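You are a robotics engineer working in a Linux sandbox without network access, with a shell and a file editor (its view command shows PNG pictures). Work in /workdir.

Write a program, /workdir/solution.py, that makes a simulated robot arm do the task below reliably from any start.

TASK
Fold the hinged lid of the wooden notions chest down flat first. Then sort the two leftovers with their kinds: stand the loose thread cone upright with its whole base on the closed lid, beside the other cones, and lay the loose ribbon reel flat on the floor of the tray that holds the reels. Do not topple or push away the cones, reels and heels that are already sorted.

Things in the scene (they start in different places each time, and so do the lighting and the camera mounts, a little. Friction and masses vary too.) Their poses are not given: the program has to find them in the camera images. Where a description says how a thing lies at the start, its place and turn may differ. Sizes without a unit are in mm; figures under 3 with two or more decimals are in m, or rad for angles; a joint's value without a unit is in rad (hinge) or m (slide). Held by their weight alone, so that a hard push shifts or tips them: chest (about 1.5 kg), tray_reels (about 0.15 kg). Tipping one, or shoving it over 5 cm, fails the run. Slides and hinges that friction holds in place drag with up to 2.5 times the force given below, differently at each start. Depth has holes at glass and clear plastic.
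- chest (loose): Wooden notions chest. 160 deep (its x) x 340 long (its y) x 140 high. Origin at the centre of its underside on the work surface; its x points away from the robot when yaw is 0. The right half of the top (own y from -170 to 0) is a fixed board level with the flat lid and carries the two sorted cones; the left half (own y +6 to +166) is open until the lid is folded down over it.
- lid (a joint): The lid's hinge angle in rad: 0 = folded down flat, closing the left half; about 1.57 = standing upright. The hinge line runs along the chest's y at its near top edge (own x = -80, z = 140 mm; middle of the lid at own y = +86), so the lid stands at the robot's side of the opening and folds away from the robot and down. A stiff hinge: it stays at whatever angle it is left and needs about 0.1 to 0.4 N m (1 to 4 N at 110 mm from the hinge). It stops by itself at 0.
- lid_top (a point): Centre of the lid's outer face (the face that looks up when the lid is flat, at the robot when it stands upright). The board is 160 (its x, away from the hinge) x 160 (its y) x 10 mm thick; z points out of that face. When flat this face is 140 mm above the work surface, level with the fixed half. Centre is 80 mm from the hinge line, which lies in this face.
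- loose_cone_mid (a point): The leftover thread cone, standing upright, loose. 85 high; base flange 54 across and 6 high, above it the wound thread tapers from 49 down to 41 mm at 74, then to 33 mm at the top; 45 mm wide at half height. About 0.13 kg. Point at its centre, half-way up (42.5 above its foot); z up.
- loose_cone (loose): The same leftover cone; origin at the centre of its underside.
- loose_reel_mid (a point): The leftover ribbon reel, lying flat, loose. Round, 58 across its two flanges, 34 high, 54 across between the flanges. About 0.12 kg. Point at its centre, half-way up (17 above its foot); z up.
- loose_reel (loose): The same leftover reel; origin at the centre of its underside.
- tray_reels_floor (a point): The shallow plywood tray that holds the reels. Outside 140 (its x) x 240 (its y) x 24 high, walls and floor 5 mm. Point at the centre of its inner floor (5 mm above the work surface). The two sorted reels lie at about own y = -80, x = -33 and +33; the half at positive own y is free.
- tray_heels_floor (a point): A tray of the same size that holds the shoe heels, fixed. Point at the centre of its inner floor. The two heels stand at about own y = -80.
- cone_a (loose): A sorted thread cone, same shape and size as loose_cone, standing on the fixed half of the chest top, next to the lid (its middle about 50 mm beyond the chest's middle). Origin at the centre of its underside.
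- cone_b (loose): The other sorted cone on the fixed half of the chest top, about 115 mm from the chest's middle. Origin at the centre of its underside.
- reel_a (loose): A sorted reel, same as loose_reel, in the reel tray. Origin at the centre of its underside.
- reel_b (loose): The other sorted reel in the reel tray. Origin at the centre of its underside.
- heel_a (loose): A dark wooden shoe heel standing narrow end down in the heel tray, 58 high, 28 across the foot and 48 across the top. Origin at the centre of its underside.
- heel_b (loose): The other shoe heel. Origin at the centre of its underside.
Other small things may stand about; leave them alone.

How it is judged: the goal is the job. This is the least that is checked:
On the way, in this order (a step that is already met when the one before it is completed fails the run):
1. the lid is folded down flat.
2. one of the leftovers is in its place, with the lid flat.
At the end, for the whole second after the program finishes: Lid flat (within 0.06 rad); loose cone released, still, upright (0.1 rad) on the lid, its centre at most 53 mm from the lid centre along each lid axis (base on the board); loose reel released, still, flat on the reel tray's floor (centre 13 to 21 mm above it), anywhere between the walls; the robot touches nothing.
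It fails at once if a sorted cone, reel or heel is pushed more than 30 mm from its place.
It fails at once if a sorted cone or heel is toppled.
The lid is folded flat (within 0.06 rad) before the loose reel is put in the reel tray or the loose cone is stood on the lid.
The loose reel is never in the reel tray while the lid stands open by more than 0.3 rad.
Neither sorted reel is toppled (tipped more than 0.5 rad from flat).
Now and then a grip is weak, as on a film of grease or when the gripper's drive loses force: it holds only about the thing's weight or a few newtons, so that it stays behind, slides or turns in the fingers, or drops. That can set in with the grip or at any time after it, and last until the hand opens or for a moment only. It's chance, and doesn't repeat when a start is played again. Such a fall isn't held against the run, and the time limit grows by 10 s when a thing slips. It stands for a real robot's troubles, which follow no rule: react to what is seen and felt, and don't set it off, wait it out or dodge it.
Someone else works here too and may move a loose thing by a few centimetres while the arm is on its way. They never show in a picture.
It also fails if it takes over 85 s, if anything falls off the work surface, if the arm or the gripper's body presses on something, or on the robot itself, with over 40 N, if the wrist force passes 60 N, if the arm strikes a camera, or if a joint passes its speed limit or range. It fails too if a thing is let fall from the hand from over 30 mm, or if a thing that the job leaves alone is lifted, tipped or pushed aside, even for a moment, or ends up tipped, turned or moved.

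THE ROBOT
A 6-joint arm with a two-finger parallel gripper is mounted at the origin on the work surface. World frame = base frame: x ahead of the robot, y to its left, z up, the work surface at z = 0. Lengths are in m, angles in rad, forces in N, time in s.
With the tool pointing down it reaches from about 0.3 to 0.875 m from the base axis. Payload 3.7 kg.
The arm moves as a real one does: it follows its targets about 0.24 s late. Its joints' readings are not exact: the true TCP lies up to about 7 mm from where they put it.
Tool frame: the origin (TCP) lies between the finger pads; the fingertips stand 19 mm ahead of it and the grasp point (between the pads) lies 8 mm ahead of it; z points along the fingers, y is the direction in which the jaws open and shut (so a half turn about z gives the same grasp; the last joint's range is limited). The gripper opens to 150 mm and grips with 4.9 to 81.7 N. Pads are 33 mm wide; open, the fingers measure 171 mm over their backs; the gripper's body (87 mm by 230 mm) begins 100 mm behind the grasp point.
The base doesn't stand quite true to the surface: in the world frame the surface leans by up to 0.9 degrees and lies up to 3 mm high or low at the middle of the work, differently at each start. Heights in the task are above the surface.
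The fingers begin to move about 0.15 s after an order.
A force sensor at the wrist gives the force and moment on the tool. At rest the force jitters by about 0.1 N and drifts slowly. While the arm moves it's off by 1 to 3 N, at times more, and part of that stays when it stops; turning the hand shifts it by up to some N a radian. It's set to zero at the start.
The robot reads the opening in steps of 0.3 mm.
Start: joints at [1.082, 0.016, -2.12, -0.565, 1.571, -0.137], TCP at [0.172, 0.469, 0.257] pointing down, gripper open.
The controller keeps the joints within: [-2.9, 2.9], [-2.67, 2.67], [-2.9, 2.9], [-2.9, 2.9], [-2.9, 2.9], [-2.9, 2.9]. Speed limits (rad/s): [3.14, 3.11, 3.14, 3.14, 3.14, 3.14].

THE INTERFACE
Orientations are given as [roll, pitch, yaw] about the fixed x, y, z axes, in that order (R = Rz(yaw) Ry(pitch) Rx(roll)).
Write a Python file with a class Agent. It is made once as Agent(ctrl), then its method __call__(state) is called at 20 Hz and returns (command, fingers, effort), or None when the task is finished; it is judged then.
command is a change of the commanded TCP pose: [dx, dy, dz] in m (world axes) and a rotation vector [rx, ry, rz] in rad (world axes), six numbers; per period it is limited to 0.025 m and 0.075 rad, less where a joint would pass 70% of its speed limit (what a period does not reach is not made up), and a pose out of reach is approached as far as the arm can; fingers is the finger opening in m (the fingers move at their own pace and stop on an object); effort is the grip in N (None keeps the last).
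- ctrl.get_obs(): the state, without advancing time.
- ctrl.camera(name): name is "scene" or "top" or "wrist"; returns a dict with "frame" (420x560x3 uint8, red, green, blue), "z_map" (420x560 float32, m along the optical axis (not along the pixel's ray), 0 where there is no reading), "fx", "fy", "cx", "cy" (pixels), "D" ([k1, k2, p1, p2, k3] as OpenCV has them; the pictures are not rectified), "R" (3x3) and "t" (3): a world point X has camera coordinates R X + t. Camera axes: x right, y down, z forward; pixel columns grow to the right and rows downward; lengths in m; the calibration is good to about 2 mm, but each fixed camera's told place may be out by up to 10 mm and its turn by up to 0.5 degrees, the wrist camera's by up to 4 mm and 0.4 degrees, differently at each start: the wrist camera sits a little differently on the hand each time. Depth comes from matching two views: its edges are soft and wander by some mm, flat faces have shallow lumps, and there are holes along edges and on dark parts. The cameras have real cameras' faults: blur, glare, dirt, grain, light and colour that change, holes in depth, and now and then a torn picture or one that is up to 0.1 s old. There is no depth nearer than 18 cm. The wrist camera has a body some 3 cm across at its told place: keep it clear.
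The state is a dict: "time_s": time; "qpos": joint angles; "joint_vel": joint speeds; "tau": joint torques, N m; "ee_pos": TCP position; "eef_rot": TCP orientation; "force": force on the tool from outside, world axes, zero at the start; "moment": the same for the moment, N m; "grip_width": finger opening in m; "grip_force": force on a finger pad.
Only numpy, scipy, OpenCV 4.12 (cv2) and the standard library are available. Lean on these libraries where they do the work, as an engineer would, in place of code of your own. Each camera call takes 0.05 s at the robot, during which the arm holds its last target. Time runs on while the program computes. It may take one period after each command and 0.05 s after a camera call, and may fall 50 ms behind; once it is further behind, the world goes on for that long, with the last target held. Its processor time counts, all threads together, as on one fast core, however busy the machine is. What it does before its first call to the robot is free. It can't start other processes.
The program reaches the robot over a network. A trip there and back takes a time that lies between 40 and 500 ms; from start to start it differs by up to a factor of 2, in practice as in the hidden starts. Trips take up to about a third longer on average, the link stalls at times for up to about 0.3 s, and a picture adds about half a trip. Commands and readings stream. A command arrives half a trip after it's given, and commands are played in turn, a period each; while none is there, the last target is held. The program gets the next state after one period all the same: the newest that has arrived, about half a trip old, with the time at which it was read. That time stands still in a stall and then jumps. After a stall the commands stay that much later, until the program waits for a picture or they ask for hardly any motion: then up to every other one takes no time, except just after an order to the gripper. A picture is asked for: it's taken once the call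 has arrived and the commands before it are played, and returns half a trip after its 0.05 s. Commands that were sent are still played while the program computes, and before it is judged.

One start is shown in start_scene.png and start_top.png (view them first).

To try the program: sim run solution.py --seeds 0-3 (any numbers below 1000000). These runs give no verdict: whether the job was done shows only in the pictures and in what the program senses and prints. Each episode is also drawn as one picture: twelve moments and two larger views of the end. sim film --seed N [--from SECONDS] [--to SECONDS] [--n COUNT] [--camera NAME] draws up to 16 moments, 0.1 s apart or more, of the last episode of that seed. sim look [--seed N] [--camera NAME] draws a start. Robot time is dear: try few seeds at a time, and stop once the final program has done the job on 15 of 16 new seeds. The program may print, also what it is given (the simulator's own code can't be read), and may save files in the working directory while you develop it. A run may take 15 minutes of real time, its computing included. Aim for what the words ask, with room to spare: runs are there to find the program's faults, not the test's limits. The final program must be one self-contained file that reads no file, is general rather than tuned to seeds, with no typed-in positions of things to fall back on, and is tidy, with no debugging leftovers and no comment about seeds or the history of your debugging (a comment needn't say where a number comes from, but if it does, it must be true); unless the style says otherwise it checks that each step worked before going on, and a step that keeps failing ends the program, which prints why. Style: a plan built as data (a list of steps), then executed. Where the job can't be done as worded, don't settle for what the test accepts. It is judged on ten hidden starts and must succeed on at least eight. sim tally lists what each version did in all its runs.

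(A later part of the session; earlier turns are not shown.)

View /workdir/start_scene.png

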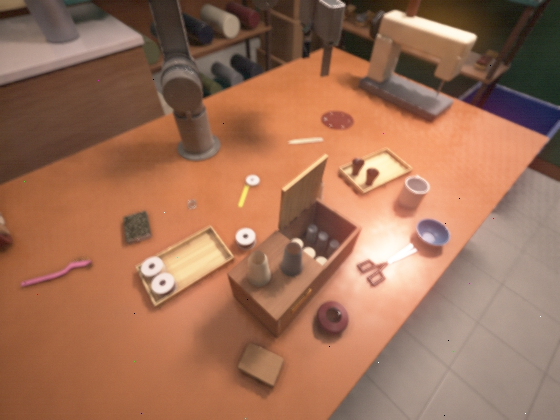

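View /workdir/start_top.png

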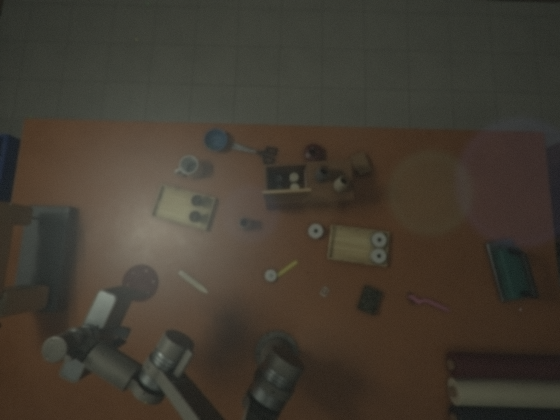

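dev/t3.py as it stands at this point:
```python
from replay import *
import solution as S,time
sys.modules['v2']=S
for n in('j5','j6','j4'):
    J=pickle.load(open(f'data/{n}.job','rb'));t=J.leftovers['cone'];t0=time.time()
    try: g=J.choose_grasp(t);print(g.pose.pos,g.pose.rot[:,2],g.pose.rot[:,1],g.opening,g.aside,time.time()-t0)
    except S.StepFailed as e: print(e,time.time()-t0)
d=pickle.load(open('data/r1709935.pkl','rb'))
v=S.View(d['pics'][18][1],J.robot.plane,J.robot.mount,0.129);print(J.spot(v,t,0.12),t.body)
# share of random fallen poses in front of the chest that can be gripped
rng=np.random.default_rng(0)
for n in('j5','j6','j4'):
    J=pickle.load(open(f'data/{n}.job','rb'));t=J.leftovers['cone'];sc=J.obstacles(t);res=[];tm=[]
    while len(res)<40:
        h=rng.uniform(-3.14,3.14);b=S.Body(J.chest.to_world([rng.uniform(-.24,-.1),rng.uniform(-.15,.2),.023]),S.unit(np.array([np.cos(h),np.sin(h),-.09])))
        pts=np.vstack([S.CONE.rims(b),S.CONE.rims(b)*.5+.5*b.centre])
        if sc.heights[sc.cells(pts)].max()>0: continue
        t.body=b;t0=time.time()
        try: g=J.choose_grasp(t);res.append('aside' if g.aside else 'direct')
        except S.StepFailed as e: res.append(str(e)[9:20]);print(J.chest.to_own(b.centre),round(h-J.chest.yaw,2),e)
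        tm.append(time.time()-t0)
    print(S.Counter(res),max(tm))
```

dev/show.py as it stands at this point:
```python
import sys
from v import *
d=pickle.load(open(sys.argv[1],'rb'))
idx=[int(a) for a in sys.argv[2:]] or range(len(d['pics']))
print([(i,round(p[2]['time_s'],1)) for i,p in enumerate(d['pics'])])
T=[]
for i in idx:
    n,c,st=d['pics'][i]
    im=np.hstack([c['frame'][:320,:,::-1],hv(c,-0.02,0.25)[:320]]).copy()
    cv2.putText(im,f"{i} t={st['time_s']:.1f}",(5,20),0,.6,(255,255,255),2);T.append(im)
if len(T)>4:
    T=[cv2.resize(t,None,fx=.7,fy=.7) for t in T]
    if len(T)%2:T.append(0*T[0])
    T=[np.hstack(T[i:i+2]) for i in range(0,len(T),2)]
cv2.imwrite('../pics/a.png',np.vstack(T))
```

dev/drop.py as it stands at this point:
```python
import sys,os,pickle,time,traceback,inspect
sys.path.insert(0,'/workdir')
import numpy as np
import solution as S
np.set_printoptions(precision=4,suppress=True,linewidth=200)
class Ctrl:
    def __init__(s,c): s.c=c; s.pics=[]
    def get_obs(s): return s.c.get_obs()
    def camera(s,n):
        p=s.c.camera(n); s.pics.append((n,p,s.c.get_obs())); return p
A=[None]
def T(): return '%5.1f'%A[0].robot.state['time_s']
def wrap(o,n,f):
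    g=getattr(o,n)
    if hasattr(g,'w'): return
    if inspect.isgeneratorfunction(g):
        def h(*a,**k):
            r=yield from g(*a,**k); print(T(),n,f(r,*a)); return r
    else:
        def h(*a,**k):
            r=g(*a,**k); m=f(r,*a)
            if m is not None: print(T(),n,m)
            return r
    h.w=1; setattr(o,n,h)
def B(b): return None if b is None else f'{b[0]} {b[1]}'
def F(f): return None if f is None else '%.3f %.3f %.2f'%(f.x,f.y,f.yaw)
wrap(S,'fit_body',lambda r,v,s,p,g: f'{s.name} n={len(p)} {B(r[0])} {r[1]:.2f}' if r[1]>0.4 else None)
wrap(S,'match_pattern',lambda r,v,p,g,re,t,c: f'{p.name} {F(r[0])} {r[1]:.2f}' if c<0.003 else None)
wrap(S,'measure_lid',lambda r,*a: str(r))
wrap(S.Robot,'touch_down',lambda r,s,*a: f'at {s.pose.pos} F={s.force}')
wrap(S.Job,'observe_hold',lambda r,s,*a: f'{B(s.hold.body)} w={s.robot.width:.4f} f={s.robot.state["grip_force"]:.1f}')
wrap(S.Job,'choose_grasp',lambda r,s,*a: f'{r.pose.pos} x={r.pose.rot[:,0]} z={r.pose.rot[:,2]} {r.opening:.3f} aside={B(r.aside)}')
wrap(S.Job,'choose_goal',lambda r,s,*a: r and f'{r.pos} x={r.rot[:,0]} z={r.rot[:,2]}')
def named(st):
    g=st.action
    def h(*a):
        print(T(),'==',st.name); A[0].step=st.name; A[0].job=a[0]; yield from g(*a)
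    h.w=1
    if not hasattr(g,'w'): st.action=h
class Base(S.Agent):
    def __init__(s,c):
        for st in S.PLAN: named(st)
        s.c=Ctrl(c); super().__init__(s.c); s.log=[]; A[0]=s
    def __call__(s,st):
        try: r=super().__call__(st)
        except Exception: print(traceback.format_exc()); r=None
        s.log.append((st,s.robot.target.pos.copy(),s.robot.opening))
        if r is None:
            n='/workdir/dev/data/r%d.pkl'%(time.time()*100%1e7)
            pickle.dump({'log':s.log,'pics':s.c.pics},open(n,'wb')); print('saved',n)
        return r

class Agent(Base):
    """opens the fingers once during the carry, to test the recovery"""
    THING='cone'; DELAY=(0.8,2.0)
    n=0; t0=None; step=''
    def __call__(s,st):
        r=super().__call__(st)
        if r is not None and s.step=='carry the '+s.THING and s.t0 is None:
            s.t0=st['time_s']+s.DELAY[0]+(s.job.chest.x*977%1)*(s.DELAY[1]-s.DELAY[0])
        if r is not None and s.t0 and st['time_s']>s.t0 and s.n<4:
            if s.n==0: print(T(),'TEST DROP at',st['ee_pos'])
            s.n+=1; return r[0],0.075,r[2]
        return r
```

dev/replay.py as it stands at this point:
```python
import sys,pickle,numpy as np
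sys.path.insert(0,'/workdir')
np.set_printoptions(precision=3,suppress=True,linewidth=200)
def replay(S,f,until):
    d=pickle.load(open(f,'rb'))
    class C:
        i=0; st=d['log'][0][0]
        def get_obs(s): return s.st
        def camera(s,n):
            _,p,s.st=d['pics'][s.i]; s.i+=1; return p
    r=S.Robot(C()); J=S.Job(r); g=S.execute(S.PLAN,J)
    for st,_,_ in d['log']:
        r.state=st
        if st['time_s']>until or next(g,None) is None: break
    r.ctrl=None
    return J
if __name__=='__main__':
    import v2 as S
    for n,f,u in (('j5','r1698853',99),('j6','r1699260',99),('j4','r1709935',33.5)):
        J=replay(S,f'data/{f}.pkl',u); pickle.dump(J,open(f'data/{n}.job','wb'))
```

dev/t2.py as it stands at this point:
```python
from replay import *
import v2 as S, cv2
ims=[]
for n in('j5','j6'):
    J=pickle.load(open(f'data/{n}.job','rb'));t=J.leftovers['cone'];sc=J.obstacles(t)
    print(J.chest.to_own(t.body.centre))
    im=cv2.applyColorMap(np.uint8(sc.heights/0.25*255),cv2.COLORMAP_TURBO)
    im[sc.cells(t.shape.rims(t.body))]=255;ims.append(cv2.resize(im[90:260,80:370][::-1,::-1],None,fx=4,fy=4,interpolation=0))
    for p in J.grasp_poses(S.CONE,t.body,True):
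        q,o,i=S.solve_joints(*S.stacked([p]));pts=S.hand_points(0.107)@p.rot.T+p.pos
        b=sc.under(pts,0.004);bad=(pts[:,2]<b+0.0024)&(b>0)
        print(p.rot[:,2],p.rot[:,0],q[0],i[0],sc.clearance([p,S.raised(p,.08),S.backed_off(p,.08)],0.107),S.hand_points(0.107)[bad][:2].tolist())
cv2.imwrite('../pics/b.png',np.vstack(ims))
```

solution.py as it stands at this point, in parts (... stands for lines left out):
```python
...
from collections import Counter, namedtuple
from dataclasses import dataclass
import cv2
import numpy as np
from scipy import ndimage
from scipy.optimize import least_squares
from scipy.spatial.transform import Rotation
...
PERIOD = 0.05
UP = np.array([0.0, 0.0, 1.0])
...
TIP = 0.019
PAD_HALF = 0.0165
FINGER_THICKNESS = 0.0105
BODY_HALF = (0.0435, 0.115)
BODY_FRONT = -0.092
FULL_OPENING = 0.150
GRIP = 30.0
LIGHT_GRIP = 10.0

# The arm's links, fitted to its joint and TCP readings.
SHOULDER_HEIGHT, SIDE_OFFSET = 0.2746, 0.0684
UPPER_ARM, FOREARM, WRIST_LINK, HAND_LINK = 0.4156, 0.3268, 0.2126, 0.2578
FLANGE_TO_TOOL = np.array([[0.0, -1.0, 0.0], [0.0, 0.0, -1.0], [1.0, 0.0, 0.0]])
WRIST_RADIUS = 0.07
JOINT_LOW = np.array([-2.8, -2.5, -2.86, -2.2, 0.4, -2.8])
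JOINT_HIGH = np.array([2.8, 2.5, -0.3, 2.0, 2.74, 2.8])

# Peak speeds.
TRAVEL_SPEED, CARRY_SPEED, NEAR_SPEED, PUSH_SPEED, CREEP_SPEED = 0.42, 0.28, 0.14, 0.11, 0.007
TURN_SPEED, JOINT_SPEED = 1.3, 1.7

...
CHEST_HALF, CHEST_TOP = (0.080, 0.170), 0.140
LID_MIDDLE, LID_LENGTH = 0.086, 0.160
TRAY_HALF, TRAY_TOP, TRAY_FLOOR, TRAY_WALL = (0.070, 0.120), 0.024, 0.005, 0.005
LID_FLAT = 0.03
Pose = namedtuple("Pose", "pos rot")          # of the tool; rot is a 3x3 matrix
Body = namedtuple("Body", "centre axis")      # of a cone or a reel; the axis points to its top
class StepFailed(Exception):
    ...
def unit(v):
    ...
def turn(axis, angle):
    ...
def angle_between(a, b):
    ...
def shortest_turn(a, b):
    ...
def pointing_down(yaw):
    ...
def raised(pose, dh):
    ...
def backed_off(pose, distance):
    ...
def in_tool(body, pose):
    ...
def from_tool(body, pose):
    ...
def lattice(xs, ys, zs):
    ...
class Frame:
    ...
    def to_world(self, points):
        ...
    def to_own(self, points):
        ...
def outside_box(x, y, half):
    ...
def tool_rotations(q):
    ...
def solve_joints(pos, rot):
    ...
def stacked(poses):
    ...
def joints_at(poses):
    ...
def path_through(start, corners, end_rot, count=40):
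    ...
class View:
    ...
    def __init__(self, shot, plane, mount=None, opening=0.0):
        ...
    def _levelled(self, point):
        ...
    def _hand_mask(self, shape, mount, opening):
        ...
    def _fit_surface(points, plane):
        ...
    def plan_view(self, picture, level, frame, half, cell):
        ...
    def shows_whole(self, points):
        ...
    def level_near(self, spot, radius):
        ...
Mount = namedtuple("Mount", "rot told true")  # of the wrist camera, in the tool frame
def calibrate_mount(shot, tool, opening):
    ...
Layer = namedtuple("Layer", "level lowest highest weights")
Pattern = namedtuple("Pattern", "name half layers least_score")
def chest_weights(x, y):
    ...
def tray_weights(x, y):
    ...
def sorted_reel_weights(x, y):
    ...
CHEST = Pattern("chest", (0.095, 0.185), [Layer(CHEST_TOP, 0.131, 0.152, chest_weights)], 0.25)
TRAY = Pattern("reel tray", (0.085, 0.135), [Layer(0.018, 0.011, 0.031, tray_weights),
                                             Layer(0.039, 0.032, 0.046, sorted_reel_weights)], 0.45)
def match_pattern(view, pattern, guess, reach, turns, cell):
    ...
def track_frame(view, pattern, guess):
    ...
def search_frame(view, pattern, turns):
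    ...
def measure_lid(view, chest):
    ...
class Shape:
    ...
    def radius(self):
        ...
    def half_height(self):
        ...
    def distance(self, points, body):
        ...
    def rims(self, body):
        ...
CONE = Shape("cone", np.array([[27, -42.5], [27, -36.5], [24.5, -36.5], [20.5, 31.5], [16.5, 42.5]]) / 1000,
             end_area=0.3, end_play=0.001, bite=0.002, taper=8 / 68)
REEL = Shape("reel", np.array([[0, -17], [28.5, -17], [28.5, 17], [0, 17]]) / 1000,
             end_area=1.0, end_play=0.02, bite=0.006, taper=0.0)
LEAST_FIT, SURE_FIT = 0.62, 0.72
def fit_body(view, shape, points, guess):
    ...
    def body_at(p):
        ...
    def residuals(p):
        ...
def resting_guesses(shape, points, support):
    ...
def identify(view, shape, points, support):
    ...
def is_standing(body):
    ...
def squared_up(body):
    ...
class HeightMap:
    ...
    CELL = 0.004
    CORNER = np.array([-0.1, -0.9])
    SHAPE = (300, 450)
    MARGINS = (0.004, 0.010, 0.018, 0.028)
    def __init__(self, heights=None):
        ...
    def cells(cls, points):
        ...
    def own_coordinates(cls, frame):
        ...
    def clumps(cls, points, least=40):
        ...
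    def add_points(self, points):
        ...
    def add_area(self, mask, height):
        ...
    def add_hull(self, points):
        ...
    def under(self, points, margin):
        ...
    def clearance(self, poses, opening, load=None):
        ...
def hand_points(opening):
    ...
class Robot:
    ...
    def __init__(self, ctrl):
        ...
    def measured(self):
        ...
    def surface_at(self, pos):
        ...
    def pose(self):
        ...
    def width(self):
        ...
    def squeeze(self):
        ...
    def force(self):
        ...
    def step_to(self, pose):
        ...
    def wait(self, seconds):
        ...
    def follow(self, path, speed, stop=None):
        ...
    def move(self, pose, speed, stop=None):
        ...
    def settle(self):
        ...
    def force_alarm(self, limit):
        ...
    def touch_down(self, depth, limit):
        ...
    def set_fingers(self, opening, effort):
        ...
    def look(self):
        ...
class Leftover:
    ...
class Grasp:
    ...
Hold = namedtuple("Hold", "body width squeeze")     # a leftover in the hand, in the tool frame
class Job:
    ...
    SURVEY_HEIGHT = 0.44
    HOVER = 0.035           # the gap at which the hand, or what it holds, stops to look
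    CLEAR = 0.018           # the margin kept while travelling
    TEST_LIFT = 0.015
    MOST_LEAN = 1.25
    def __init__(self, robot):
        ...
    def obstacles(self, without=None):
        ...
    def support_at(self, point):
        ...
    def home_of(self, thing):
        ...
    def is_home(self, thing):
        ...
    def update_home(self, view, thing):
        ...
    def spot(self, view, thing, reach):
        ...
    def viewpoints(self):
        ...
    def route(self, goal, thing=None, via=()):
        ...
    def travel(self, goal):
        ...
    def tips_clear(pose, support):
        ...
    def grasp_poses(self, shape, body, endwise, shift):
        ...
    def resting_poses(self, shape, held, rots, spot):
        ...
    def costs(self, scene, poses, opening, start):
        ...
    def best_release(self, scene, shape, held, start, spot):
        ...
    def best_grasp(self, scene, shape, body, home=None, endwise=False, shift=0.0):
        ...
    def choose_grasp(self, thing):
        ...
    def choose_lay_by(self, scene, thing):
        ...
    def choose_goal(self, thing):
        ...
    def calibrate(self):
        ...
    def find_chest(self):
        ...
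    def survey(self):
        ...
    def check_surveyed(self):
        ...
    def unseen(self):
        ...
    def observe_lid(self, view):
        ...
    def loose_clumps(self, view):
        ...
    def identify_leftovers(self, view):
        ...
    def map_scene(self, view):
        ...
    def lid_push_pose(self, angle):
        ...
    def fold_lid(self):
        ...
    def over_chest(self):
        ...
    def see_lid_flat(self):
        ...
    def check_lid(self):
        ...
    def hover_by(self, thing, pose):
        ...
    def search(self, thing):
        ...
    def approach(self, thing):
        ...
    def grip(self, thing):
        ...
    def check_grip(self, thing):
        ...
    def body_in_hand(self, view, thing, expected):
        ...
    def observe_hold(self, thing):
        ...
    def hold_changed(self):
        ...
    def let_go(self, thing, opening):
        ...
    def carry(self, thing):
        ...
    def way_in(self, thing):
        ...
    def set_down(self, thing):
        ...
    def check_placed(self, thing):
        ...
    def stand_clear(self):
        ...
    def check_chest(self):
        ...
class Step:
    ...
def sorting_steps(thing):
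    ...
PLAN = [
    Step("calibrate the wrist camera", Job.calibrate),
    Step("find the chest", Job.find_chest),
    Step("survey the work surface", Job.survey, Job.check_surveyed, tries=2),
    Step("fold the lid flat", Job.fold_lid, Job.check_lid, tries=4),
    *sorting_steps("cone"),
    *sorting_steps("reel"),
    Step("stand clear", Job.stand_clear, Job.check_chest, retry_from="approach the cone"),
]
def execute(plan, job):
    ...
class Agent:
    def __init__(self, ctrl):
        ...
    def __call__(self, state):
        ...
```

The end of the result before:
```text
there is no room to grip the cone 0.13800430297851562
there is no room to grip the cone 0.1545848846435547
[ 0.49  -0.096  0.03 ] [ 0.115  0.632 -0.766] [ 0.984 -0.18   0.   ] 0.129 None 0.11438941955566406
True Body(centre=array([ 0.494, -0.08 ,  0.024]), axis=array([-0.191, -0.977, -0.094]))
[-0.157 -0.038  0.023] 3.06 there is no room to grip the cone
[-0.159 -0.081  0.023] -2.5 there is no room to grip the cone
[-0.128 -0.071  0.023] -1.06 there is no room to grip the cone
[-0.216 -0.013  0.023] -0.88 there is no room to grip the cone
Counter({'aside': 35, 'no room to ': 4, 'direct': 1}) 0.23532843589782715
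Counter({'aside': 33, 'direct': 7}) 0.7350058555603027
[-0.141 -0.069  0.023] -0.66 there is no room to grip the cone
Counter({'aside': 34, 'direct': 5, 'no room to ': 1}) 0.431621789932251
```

```bash
cd /workdir/dev; cat > t2.py <<'E'
from replay import *
import solution as S
sys.modules['v2']=S
J=pickle.load(open(f'data/j6.job','rb'));t=J.leftovers['cone'];sc=J.obstacles(t)
for p in J.grasp_poses(S.CONE,t.body,True,0)[13:]:
    q,o,i=S.solve_joints(*S.stacked([p]));H=S.hand_points(0.101);pts=H@p.rot.T+p.pos
    b=sc.under(pts,0.004);bad=(pts[:,2]<np.where(b>0,b+0.0024,.002))
    print(p.rot[:,2],q[0],i[0],sc.clearance([p,S.raised(p,.08),S.backed_off(p,.08)],0.101),H[bad][:2].tolist(),pts[bad][:1])
E
python3 t2.py
```

```text
[-0.695  0.263 -0.669] [-0.134  0.881 -1.275  0.24   1.739  0.153] [ 0.597 -0.012  0.359] [0. 0. 0.] [[-0.0165, -0.067, -0.055], [0.0, -0.067, -0.055]] [[0.612 0.089 0.079]]
[-0.601  0.227 -0.766] [-0.126  0.785 -1.47   0.     1.721  0.182] [ 0.551 -0.001  0.362] [0. 0. 0.] [[-0.0165, -0.067, -0.055], [0.0, -0.067, -0.055]] [[0.605 0.092 0.083]]
[-0.496  0.187 -0.848] [-0.116  0.709 -1.648 -0.241  1.7    0.21 ] [0.506 0.01  0.359] [0. 0. 0.] [[0.0, -0.067, -0.055], [0.0165, -0.067, -0.055]] [[0.61  0.09  0.077]]
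[-0.38   0.144 -0.914] [-0.103  0.652 -1.812 -0.487  1.675  0.237] [0.462 0.021 0.35 ] [0. 0. 0.] [[0.0165, -0.067, -0.055], [-0.02175, -0.115, -0.092]] [[0.616 0.087 0.074]]
[-0.258  0.097 -0.961] [-0.089  0.62  -1.963 -0.743  1.645  0.263] [0.419 0.031 0.336] [0.   0.01 0.  ] [[0.0165, -0.067, -0.055], [0.0, -0.115, -0.092]] [[0.609 0.09  0.08 ]]
[-0.13   0.049 -0.99 ] [-0.072  0.619 -2.101 -1.015  1.611  0.287] [0.379 0.041 0.315] [0.   0.01 0.  ] [[0.0, -0.115, -0.092], [0.02175, -0.115, -0.092]] [[0.608 0.142 0.123]]
[-0. -0. -1.] [-0.053  0.654 -2.221 -1.304  1.571  0.309] [0.342 0.05  0.289] [0.    0.018 0.018] [[0.02175, -0.115, -0.092], [0.0435, -0.115, -0.092]] [[0.615 0.139 0.124]]
[ 0.13  -0.049 -0.99 ] [-0.031  0.73  -2.32  -1.612  1.526  0.327] [0.309 0.059 0.259] [0.    0.01  0.018] [[0.0435, -0.115, -0.092], [0.0435, -0.09583333333333334, -0.092]] [[0.622 0.136 0.129]]
[ 0.258 -0.097 -0.961] [-0.007  0.85  -2.391 -1.933  1.475  0.342] [0.28  0.067 0.224] [0.    0.01  0.028] [[0.0435, -0.115, -0.092]] [[0.608 0.142 0.132]]
[ 0.38  -0.144 -0.914] [ 0.02   1.002 -2.426 -2.249  1.419  0.351] [0.256 0.074 0.185] [0.    0.01  0.028] [] []
[ 0.496 -0.187 -0.848] [ 0.049  1.166 -2.42  -2.536  1.358  0.354] [0.238 0.08  0.143] [0. 0. 0.] [] []
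[ 0.601 -0.227 -0.766] [ 0.079  1.321 -2.373 -2.772  1.293  0.347] [0.225 0.086 0.099] [0. 0. 0.] [] []
[ 0.695 -0.263 -0.669] [ 0.109  1.456 -2.288 -2.954  1.227  0.328] [0.219 0.093 0.053] [0. 0. 0.] [] []
```

```bash
cd /workdir; sed -i 's/-2.86, -2.2, 0.4/-2.86, -2.5, 0.4/' solution.py; (cd dev; python3 t3.py); cat > dev/f.sh <<'E'
grep -v "match_pattern\|measure_lid" $1 | awk '/^seed/{p=0;print;next} /peaks/{print} /TEST DROP/{p=1} /done|Giving|saved|Error|File/{print;next} p' | grep -v "fit_body.* 0\.[4-7].$" | cut -c1-190
E
sed "s/THING='cone'; DELAY=(0.8,2.0)/THING='reel'; DELAY=(1.0,2.6)/" dev/drop.py > dev/dropr.py
sim run dev/drop.py --seeds 6-7 > dev/o3.txt; sh dev/f.sh dev/o3.txt | grep -v "reel"; sim run dev/dropr.py --seeds 9-10 > dev/o4.txt; sh dev/f.sh dev/o4.txt
```

```text
there is no room to grip the cone 0.17467260360717773
[0.551 0.04  0.031] [ 0.38  -0.144 -0.914] [-0.354 -0.935  0.   ] 0.129 Body(centre=array([0.46 , 0.03 , 0.024]), axis=array([-0.065,  0.994, -0.088])) 0.8053288459777832
[ 0.49  -0.096  0.03 ] [ 0.115  0.632 -0.766] [ 0.984 -0.18   0.   ] 0.129 None 0.10218286514282227
True Body(centre=array([ 0.494, -0.08 ,  0.024]), axis=array([-0.191, -0.977, -0.094]))
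[-0.157 -0.038  0.023] 3.06 there is no room to grip the cone
[-0.128 -0.071  0.023] -1.06 there is no room to grip the cone
[-0.216 -0.013  0.023] -0.88 there is no room to grip the cone
Counter({'aside': 35, 'no room to ': 3, 'direct': 2}) 0.2523829936981201
Counter({'aside': 29, 'direct': 11}) 0.7099289894104004
Counter({'aside': 31, 'direct': 9}) 0.37925291061401367
seed 6: ran (27.57 s, 1.1 s of it while the program computed)
  peaks (forces smoothed over 0.04 s; joint_speed as a share of its limit): {'wrist_N': 14.8, 'joint_speed': 0.52}
     19.4 TEST DROP at [ 0.5282 -0.0421  0.1996]
     20.6 observe_hold [0.0001 0.0003 0.0177] [ 0.  0. -1.] w=0.0006 f=0.0
    20.6 s: 'carry the cone' failed: the cone dropped from the hand
     20.6 == approach the cone
     20.8 fit_body cone n=2109 [0.5539 0.037  0.0226] [ 0.3625  0.9271 -0.095 ] 0.98
     20.8 fit_body cone n=2109 [0.5534 0.0358 0.023 ] [-0.3294 -0.9095  0.2536] 0.90
     20.8 choose_grasp [0.5505 0.0383 0.0308] x=[ 0.8508 -0.3327  0.4067] z=[ 0.3788 -0.1481 -0.9135] 0.129 aside=[0.46   0.03   0.0238] [-0.0648  0.994  -0.0879]
     22.9 fit_body cone n=4362 [0.5536 0.037  0.0226] [ 0.3598  0.9286 -0.0904] 0.99
     22.9 fit_body cone n=4362 [0.553  0.0358 0.023 ] [-0.3786 -0.8929  0.2435] 0.92
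     22.9 == grip the cone
     24.6 fit_body cone n=7975 [0.5539 0.0368 0.0226] [ 0.3589  0.9279 -0.1008] 0.99
     26.1 fit_body cone n=7003 [0.5544 0.0373 0.0371] [ 0.367   0.9253 -0.0961] 0.99
     26.1 observe_hold [ 0.0003 -0.0002  0.0092] [-0.0395 -0.9959  0.0813] w=0.0864 f=29.6
     26.1 == carry the cone
    26.1 s: 'carry the cone' failed: there is no room to put the cone down
    Giving up: starting over would drop what is in the hand.
    saved /workdir/dev/data/r1737034.pkl
seed 7: ran (66.76 s, 2.06 s of it while the program computed)
  peaks (forces smoothed over 0.04 s; joint_speed as a share of its limit): {'wrist_N': 13.31, 'joint_speed': 0.44}
     18.8 TEST DROP at [0.4357 0.0505 0.2344]
     19.9 observe_hold [ 0.0005 -0.0001  0.0169] [ 0.  0. -1.] w=0.0006 f=0.0
    19.9 s: 'carry the cone' failed: the cone dropped from the hand
     19.9 == approach the cone
     20.1 fit_body cone n=1888 [0.481  0.1862 0.0226] [ 0.518   0.8497 -0.0983] 0.97
     20.1 fit_body cone n=1888 [0.4809 0.1852 0.0229] [-0.4679 -0.8492  0.245 ] 0.92
     20.1 choose_grasp [0.4786 0.1822 0.0302] x=[-0.4414 -0.7241 -0.5299] z=[ 0.2758  0.4525 -0.848 ] 0.129 aside=[0.49   0.18   0.0238] [-0.3435  0.935  -0.0879]
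     22.5 fit_body cone n=2253 [0.4851 0.1874 0.022 ] [ 0.5047  0.8585 -0.0906] 0.97
     22.5 == grip the cone
     24.4 fit_body cone n=2818 [0.4847 0.1859 0.0223] [ 0.5088  0.8545 -0.105 ] 0.82
     26.0 fit_body cone n=5775 [0.4851 0.1865 0.0361] [ 0.5145  0.8505 -0.1096] 0.98
     26.0 observe_hold [ 0.0016 -0.0001  0.009 ] [-0.7964  0.0159  0.6045] w=0.0450 f=29.9
     26.0 == carry the cone
     26.0 choose_goal [0.489  0.1832 0.0321] x=[-0.2796  0.8006 -0.5299] z=[ 0.1747 -0.5003 -0.848 ]
     30.8 fit_body cone n=5816 [0.4898 0.1809 0.0617] [ 0.3305 -0.9406 -0.0772] 0.95
     30.8 observe_hold [ 0.002  -0.0001  0.0086] [-0.7964  0.0159  0.6045] w=0.0450 f=29.9
     30.8 choose_goal [0.4892 0.1827 0.0319] x=[-0.2796  0.8006 -0.5299] z=[ 0.1747 -0.5003 -0.848 ]
     30.8 == set the cone down
     33.5 touch_down at [0.4892 0.1827 0.0322] F=[-2.5335  0.35    5.9153]
     35.1 fit_body cone n=2214 [0.4916 0.1794 0.0219] [ 0.342  -0.9343 -0.1004] 0.97
    35.1 s: 'set the cone down' failed: the cone is not yet in its place
     35.1 == approach the cone
     35.4 fit_body cone n=2179 [0.4916 0.179  0.022 ] [ 0.3337 -0.9375 -0.0983] 0.95
     35.4 choose_grasp [0.4897 0.1845 0.0302] x=[-0.2569  0.7217 -0.6428] z=[ 0.2155 -0.6056 -0.766 ] 0.129 aside=[0.49   0.18   0.0238] [-0.3435  0.935  -0.0879]
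     36.5 fit_body cone n=1732 [0.4917 0.1779 0.0219] [ 0.3274 -0.9399 -0.0966] 0.97
     36.5 == grip the cone
     40.0 fit_body cone n=5400 [0.4911 0.1803 0.0366] [ 0.3249 -0.9402 -0.102 ] 0.98
     40.0 observe_hold [ 0.0023 -0.0002  0.0085] [-0.7003 -0.0067  0.7138] w=0.0450 f=29.9
     40.0 == carry the cone
     40.0 choose_goal [0.4889 0.1836 0.0314] x=[-0.269   0.7173 -0.6428] z=[ 0.2257 -0.6019 -0.766 ]
     40.9 fit_body cone n=5419 [0.4904 0.1806 0.0581] [ 0.3374 -0.936  -0.1002] 0.94
     40.9 observe_hold [ 0.003  -0.0001  0.008 ] [-0.7003 -0.0067  0.7138] w=0.0450 f=29.9
     40.9 choose_goal [0.4891 0.1827 0.0315] x=[-0.269   0.7173 -0.6428] z=[ 0.2257 -0.6019 -0.766 ]
     40.9 == set the cone down
     43.7 touch_down at [0.4891 0.1827 0.0315] F=[-3.0257  0.7752  5.5843]
     45.5 fit_body cone n=1681 [0.4922 0.1768 0.0217] [ 0.3523 -0.9301 -0.1036] 0.98
    45.5 s: 'set the cone down' failed: the cone is not yet in its place
     45.5 == approach the cone
     45.7 fit_body cone n=1711 [0.4925 0.176  0.0215] [ 0.3421 -0.9346 -0.0975] 0.97
     45.7 choose_grasp [0.4906 0.1815 0.0302] x=[-0.2633  0.7194 -0.6428] z=[ 0.2209 -0.6036 -0.766 ] 0.129 aside=[0.49   0.18   0.0238] [-0.3435  0.935  -0.0879]
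     46.7 fit_body cone n=1745 [0.4922 0.1774 0.0216] [ 0.357  -0.9287 -0.1006] 0.97
     46.7 == grip the cone
     50.2 fit_body cone n=5400 [0.4918 0.1796 0.0368] [ 0.3414 -0.9348 -0.0978] 0.98
     50.2 observe_hold [ 0.0021 -0.0002  0.0087] [-0.6974  0.0161  0.7165] w=0.0450 f=29.9
     50.2 == carry the cone
     50.2 choose_goal [0.4889 0.1838 0.0315] x=[-0.2525  0.7232 -0.6428] z=[ 0.2119 -0.6069 -0.766 ]
     51.1 fit_body cone n=5430 [0.4909 0.1806 0.0584] [ 0.3294 -0.9396 -0.0929] 0.96
     51.1 observe_hold [ 0.0029 -0.0001  0.0081] [-0.6974  0.0161  0.7165] w=0.0450 f=29.9
     51.1 choose_goal [0.4891 0.1828 0.0316] x=[-0.2525  0.7232 -0.6428] z=[ 0.2119 -0.6069 -0.766 ]
     51.1 == set the cone down
     53.7 touch_down at [0.4891 0.1828 0.0316] F=[-2.9837  0.872   6.8675]
     55.4 fit_body cone n=1721 [0.4921 0.1781 0.0218] [ 0.3326 -0.9371 -0.1061] 0.96
    55.4 s: 'set the cone down' failed: the cone is not yet in its place
     55.4 == approach the cone
     55.7 fit_body cone n=1724 [0.4919 0.1775 0.0218] [ 0.3338 -0.9374 -0.0993] 0.97
     55.7 choose_grasp [0.4899 0.183  0.0302] x=[-0.257   0.7216 -0.6428] z=[ 0.2156 -0.6055 -0.766 ] 0.129 aside=[0.49   0.18   0.0238] [-0.3435  0.935  -0.0879]
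     56.6 fit_body cone n=1708 [0.492  0.1774 0.0217] [ 0.3305 -0.9382 -0.1027] 0.98
     56.6 == grip the cone
     60.0 fit_body cone n=5394 [0.4916 0.1794 0.0367] [ 0.3351 -0.937  -0.0992] 0.98
     60.0 observe_hold [ 0.002  -0.0001  0.0088] [-0.696  -0.0034  0.7181] w=0.0450 f=29.9
     60.0 == carry the cone
     60.0 choose_goal [0.4887 0.1839 0.0316] x=[-0.2666  0.7182 -0.6428] z=[ 0.2237 -0.6026 -0.766 ]
     60.9 fit_body cone n=5452 [0.4898 0.1806 0.0585] [ 0.3346 -0.9376 -0.0945] 0.96
     60.9 observe_hold [ 0.0027 -0.0003  0.008 ] [-0.696  -0.0034  0.7181] w=0.0450 f=29.9
     60.9 choose_goal [0.4892 0.183  0.0315] x=[-0.2666  0.7182 -0.6428] z=[ 0.2237 -0.6026 -0.766 ]
     60.9 == set the cone down
     63.5 touch_down at [0.4892 0.183  0.0316] F=[-1.3432  0.4422  1.5481]
     65.2 fit_body cone n=1741 [0.4927 0.1769 0.0218] [ 0.3544 -0.9299 -0.098 ] 0.96
    65.2 s: 'set the cone down' failed: the cone is not yet in its place
    Giving up: 'set the cone down' failed 4 times.
    saved /workdir/dev/data/r1747915.pkl
seed 6 drawn, picture: /workdir/pics/film_19_6.png
seed 7 drawn, picture: /workdir/pics/film_19_7.png
seed 9: ran (39.88 s, 1.08 s of it while the program computed)
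  peaks (forces smoothed over 0.04 s; joint_speed as a share of its limit): {'wrist_N': 18.78, 'joint_speed': 0.41}; upsets: ['loose_cone was moved 22 mm at 13.2 s']
     33.4 TEST DROP at [ 0.5066 -0.1665  0.0924]
     34.6 observe_hold [-0.0006  0.0003  0.0129] [ 0.  0. -1.] w=0.0006 f=0.0
    34.6 s: 'carry the reel' failed: the reel dropped from the hand
     34.6 == approach the reel
     36.8 fit_body reel n=1169 [ 0.5012 -0.2766  0.0218] [-0.0022  0.0057  1.    ] 0.98
     36.8 == stand clear
     38.4 fit_body cone n=910 [0.6506 0.068  0.182 ] [0.0022 0.0065 1.    ] 0.89
    38.4 s: done; the lid is flat and both leftovers are in their places.
    saved /workdir/dev/data/r1757100.pkl
seed 10: ran (39.74 s, 1.65 s of it while the program computed)
  peaks (forces smoothed over 0.04 s; joint_speed as a share of its limit): {'wrist_N': 13.48, 'joint_speed': 0.48}
     34.0 TEST DROP at [ 0.4389 -0.0269  0.1697]
     35.3 observe_hold [-0.0001 -0.0003  0.0128] [ 0.  0. -1.] w=0.0006 f=0.0
    35.3 s: 'carry the reel' failed: the reel dropped from the hand
     35.3 == approach the reel
     37.6 fit_body reel n=1025 [0.4372 0.1234 0.0171] [-0.0177  0.0031  0.9998] 0.98
    37.6 s: 'approach the reel' failed: there is no room to grip the reel
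     37.6 == approach the reel
     38.0 fit_body reel n=1033 [0.4375 0.1235 0.017 ] [ 0.0095 -0.0023  1.    ] 0.96
    38.0 s: 'approach the reel' failed: there is no room to grip the reel
     38.0 == approach the reel
     38.2 fit_body reel n=997 [0.4371 0.1244 0.0169] [-0.013   0.0107  0.9999] 0.97
    38.2 s: 'approach the reel' failed: there is no room to grip the reel
    Giving up: 'approach the reel' failed 3 times.
    saved /workdir/dev/data/r1757142.pkl
seed 9 drawn, picture: /workdir/pics/film_21_9.png
seed 10 drawn, picture: /workdir/pics/film_21_10.png
```

```bash
cd /workdir/dev; cp ../solution.py v3.py; cat > mk.py <<'E'
from replay import *
import v3 as S
for n,f,u in (('j10','r1757142',99),('j10c','r1757142',32.5),('j7','r1747915',21),('j6b','r1737034',99)):
    J=replay(S,f'data/{f}.pkl',u); pickle.dump(J,open(f'data/{n}.job','wb'))
E
python3 mk.py >/dev/null; cat > t2.py <<'E'
from replay import *
import solution as S, cv2
sys.modules['v3']=S
ims=[]
for n in('j10','j7'):
    J=pickle.load(open(f'data/{n}.job','rb'));t=J.leftovers['reel' if n=='j10' else 'cone'];sc=J.obstacles(t)
    im=cv2.applyColorMap(np.uint8(sc.heights/0.25*255),cv2.COLORMAP_TURBO)
    im[sc.cells(t.shape.rims(t.body))]=255;ims.append(cv2.resize(im[90:260,80:370][::-1,::-1],None,fx=4,fy=4,interpolation=0))
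cv2.imwrite('../pics/b.png',np.vstack(ims))
E
python3 t2.py; grep -A60 "^seed 10" o4.txt | grep -E "choose|fit_body reel" | head; python3 show.py data/r1757142.pkl 2 12 -1
```

View /workdir/pics/b.png

View /workdir/pics/a.png

```text
      3.3 fit_body reel n=697 [ 0.4459 -0.183   0.0168] [-0.0035 -0.0057  1.    ] 0.97
     12.1 choose_grasp [ 0.4661 -0.0145  0.0583] x=[0.933  0.25   0.2588] z=[ 0.25    0.067  -0.9659] 0.098 aside=None
     17.6 choose_goal [ 0.6113 -0.0428  0.199 ] x=[ 0.933  -0.25    0.2588] z=[ 0.25   -0.067  -0.9659]
     20.3 choose_goal [ 0.611  -0.0426  0.2037] x=[ 0.933  -0.25    0.2588] z=[ 0.25   -0.067  -0.9659]
     25.6 choose_grasp [ 0.4459 -0.183   0.0298] x=[1. 0. 0.] z=[ 0. -0. -1.] 0.132 aside=None
     28.5 fit_body reel n=3477 [ 0.441  -0.1855  0.0167] [-0.0088  0.0021  1.    ] 1.00
     30.1 fit_body reel n=5697 [ 0.441  -0.1858  0.0169] [0.0037 0.0046 1.    ] 0.99
     31.9 fit_body reel n=5353 [ 0.4411 -0.1851  0.0309] [-0.0125 -0.0016  0.9999] 0.99
     31.9 choose_goal [0.431  0.3305 0.0348] x=[0.9659 0.2588 0.    ] z=[ 0. -0. -1.]
     37.6 fit_body reel n=1025 [0.4372 0.1234 0.0171] [-0.0177  0.0031  0.9998] 0.98
[(0, 0.2), (1, 0.5), (2, 3.3), (3, 5.3), (4, 12.1), (5, 14.2), (6, 16.0), (7, 17.6), (8, 20.3), (9, 25.6), (10, 28.5), (11, 30.1), (12, 31.9), (13, 35.3), (14, 35.5), (15, 37.6), (16, 38.0), (17, 38.2)]
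```

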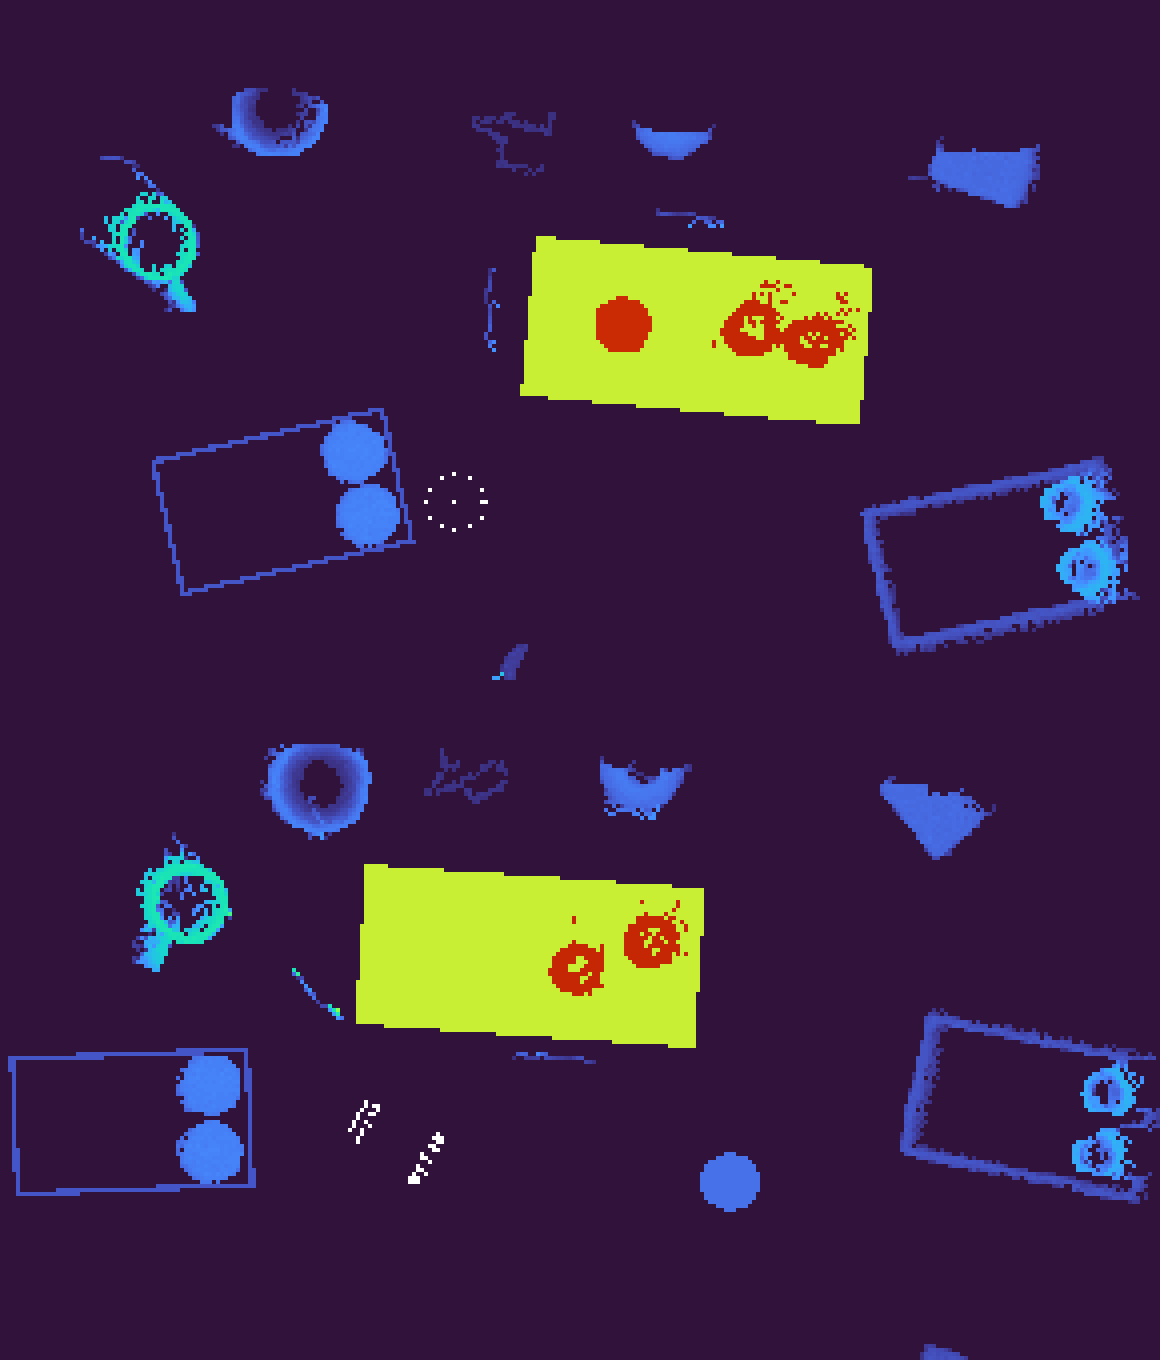

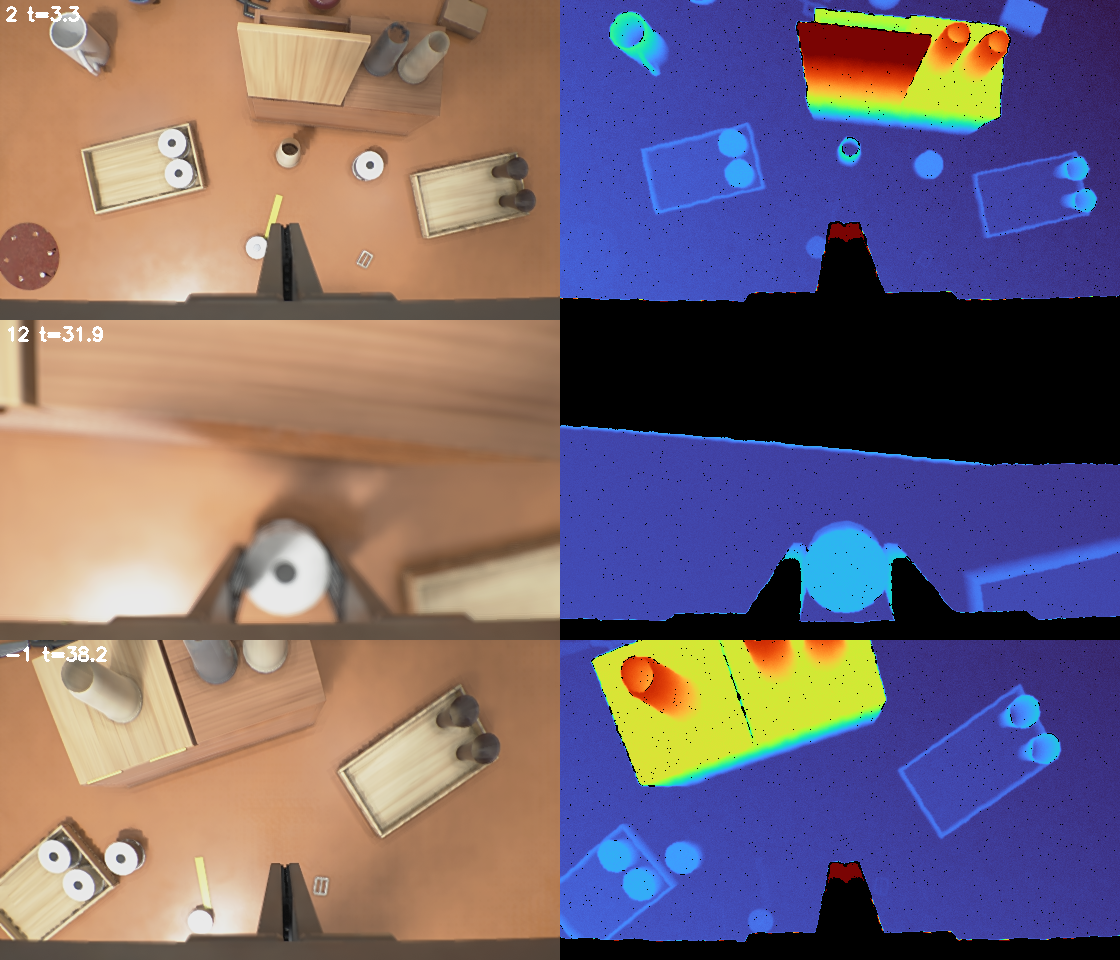

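```bash
cd /workdir/dev; cat > t2.py <<'E'
from replay import *
import solution as S
sys.modules['v3']=S
J=pickle.load(open(f'data/j10.job','rb'));t=J.leftovers['reel'];sc=J.obstacles(t)
b=S.squared_up(t.body);print(b)
for p in J.grasp_poses(S.REEL,b,False,0)[::9]:
    q,o,i=S.solve_joints(*S.stacked([p]));H=S.hand_points(0.101);pts=H@p.rot.T+p.pos
    bb=sc.under(pts,0.004);bad=(pts[:,2]<np.where(bb>0,bb+0.0024,.002))
    print(p.rot[:,0],q[0],i[0],sc.under(i,.07),sc.clearance([p,S.raised(p,.08),S.backed_off(p,.08)],0.101),H[bad][:2].tolist(),J.best_release(sc,S.REEL,S.in_tool(b,p),p,J.home_of(t))[1])
c=J.clutter.heights;idx=np.argwhere(c>0.12);print(len(idx),(idx*0.004+J.clutter.CORNER)[:20],c[c>0.12][:20])
E
python3 t2.py
```

```text
Body(centre=array([0.437, 0.124, 0.017]), axis=array([0., 0., 1.]))
[1. 0. 0.] [ 0.126  0.613 -2.536 -1.578  1.571  0.126] [0.226 0.098 0.288] [0.317] [0. 0. 0.] [[-0.0165, -0.061000000000000006, 0.019], [0.0, -0.061000000000000006, 0.019]] -1.5616128178505635
[0.707 0.707 0.   ] [ 0.126  0.613 -2.536 -1.578  1.571 -0.659] [0.226 0.098 0.288] [0.317] [0. 0. 0.] [[0.0, -0.061000000000000006, 0.019], [0.0165, -0.0505, 0.019]] -1.299813430051414
[0. 1. 0.] [ 0.126  0.613 -2.536 -1.578  1.571 -1.445] [0.226 0.098 0.288] [0.317] [0. 0. 0.] [] -0.861612817850563
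[-0.707  0.707  0.   ] [ 0.126  0.613 -2.536 -1.578  1.571 -2.23 ] [0.226 0.098 0.288] [0.317] [0. 0. 0.] [[0.0165, 0.061000000000000006, 0.019]] -1.5616128178505635
[-1.  0.  0.] [ 0.126  0.613 -2.536 -1.578  1.571 -3.015] [0.226 0.098 0.288] [0.317] [0. 0. 0.] [[0.0, 0.0505, 0.019], [0.0165, 0.0505, 0.019]] -1.5616128178505635
[-0.707 -0.707  0.   ] [ 0.126  0.613 -2.536 -1.578  1.571  2.482] [0.226 0.098 0.288] [0.317] [0. 0. 0.] [[-0.0165, 0.0505, 0.019], [0.0, 0.061000000000000006, 0.019]] -0.861612817850563
[-0. -1.  0.] [ 0.126  0.613 -2.536 -1.578  1.571  1.697] [0.226 0.098 0.288] [0.317] [0. 0. 0.] [] -0.8616128178505631
[ 0.707 -0.707  0.   ] [ 0.126  0.613 -2.536 -1.578  1.571  0.912] [0.226 0.098 0.288] [0.317] [0. 0. 0.] [[-0.0165, -0.061000000000000006, 0.019]] -1.5616128178505635
4 [[0.256 0.084]
 [0.26  0.08 ]
 [0.26  0.084]
 [0.264 0.076]] [0.302 0.306 0.302 0.317]
```

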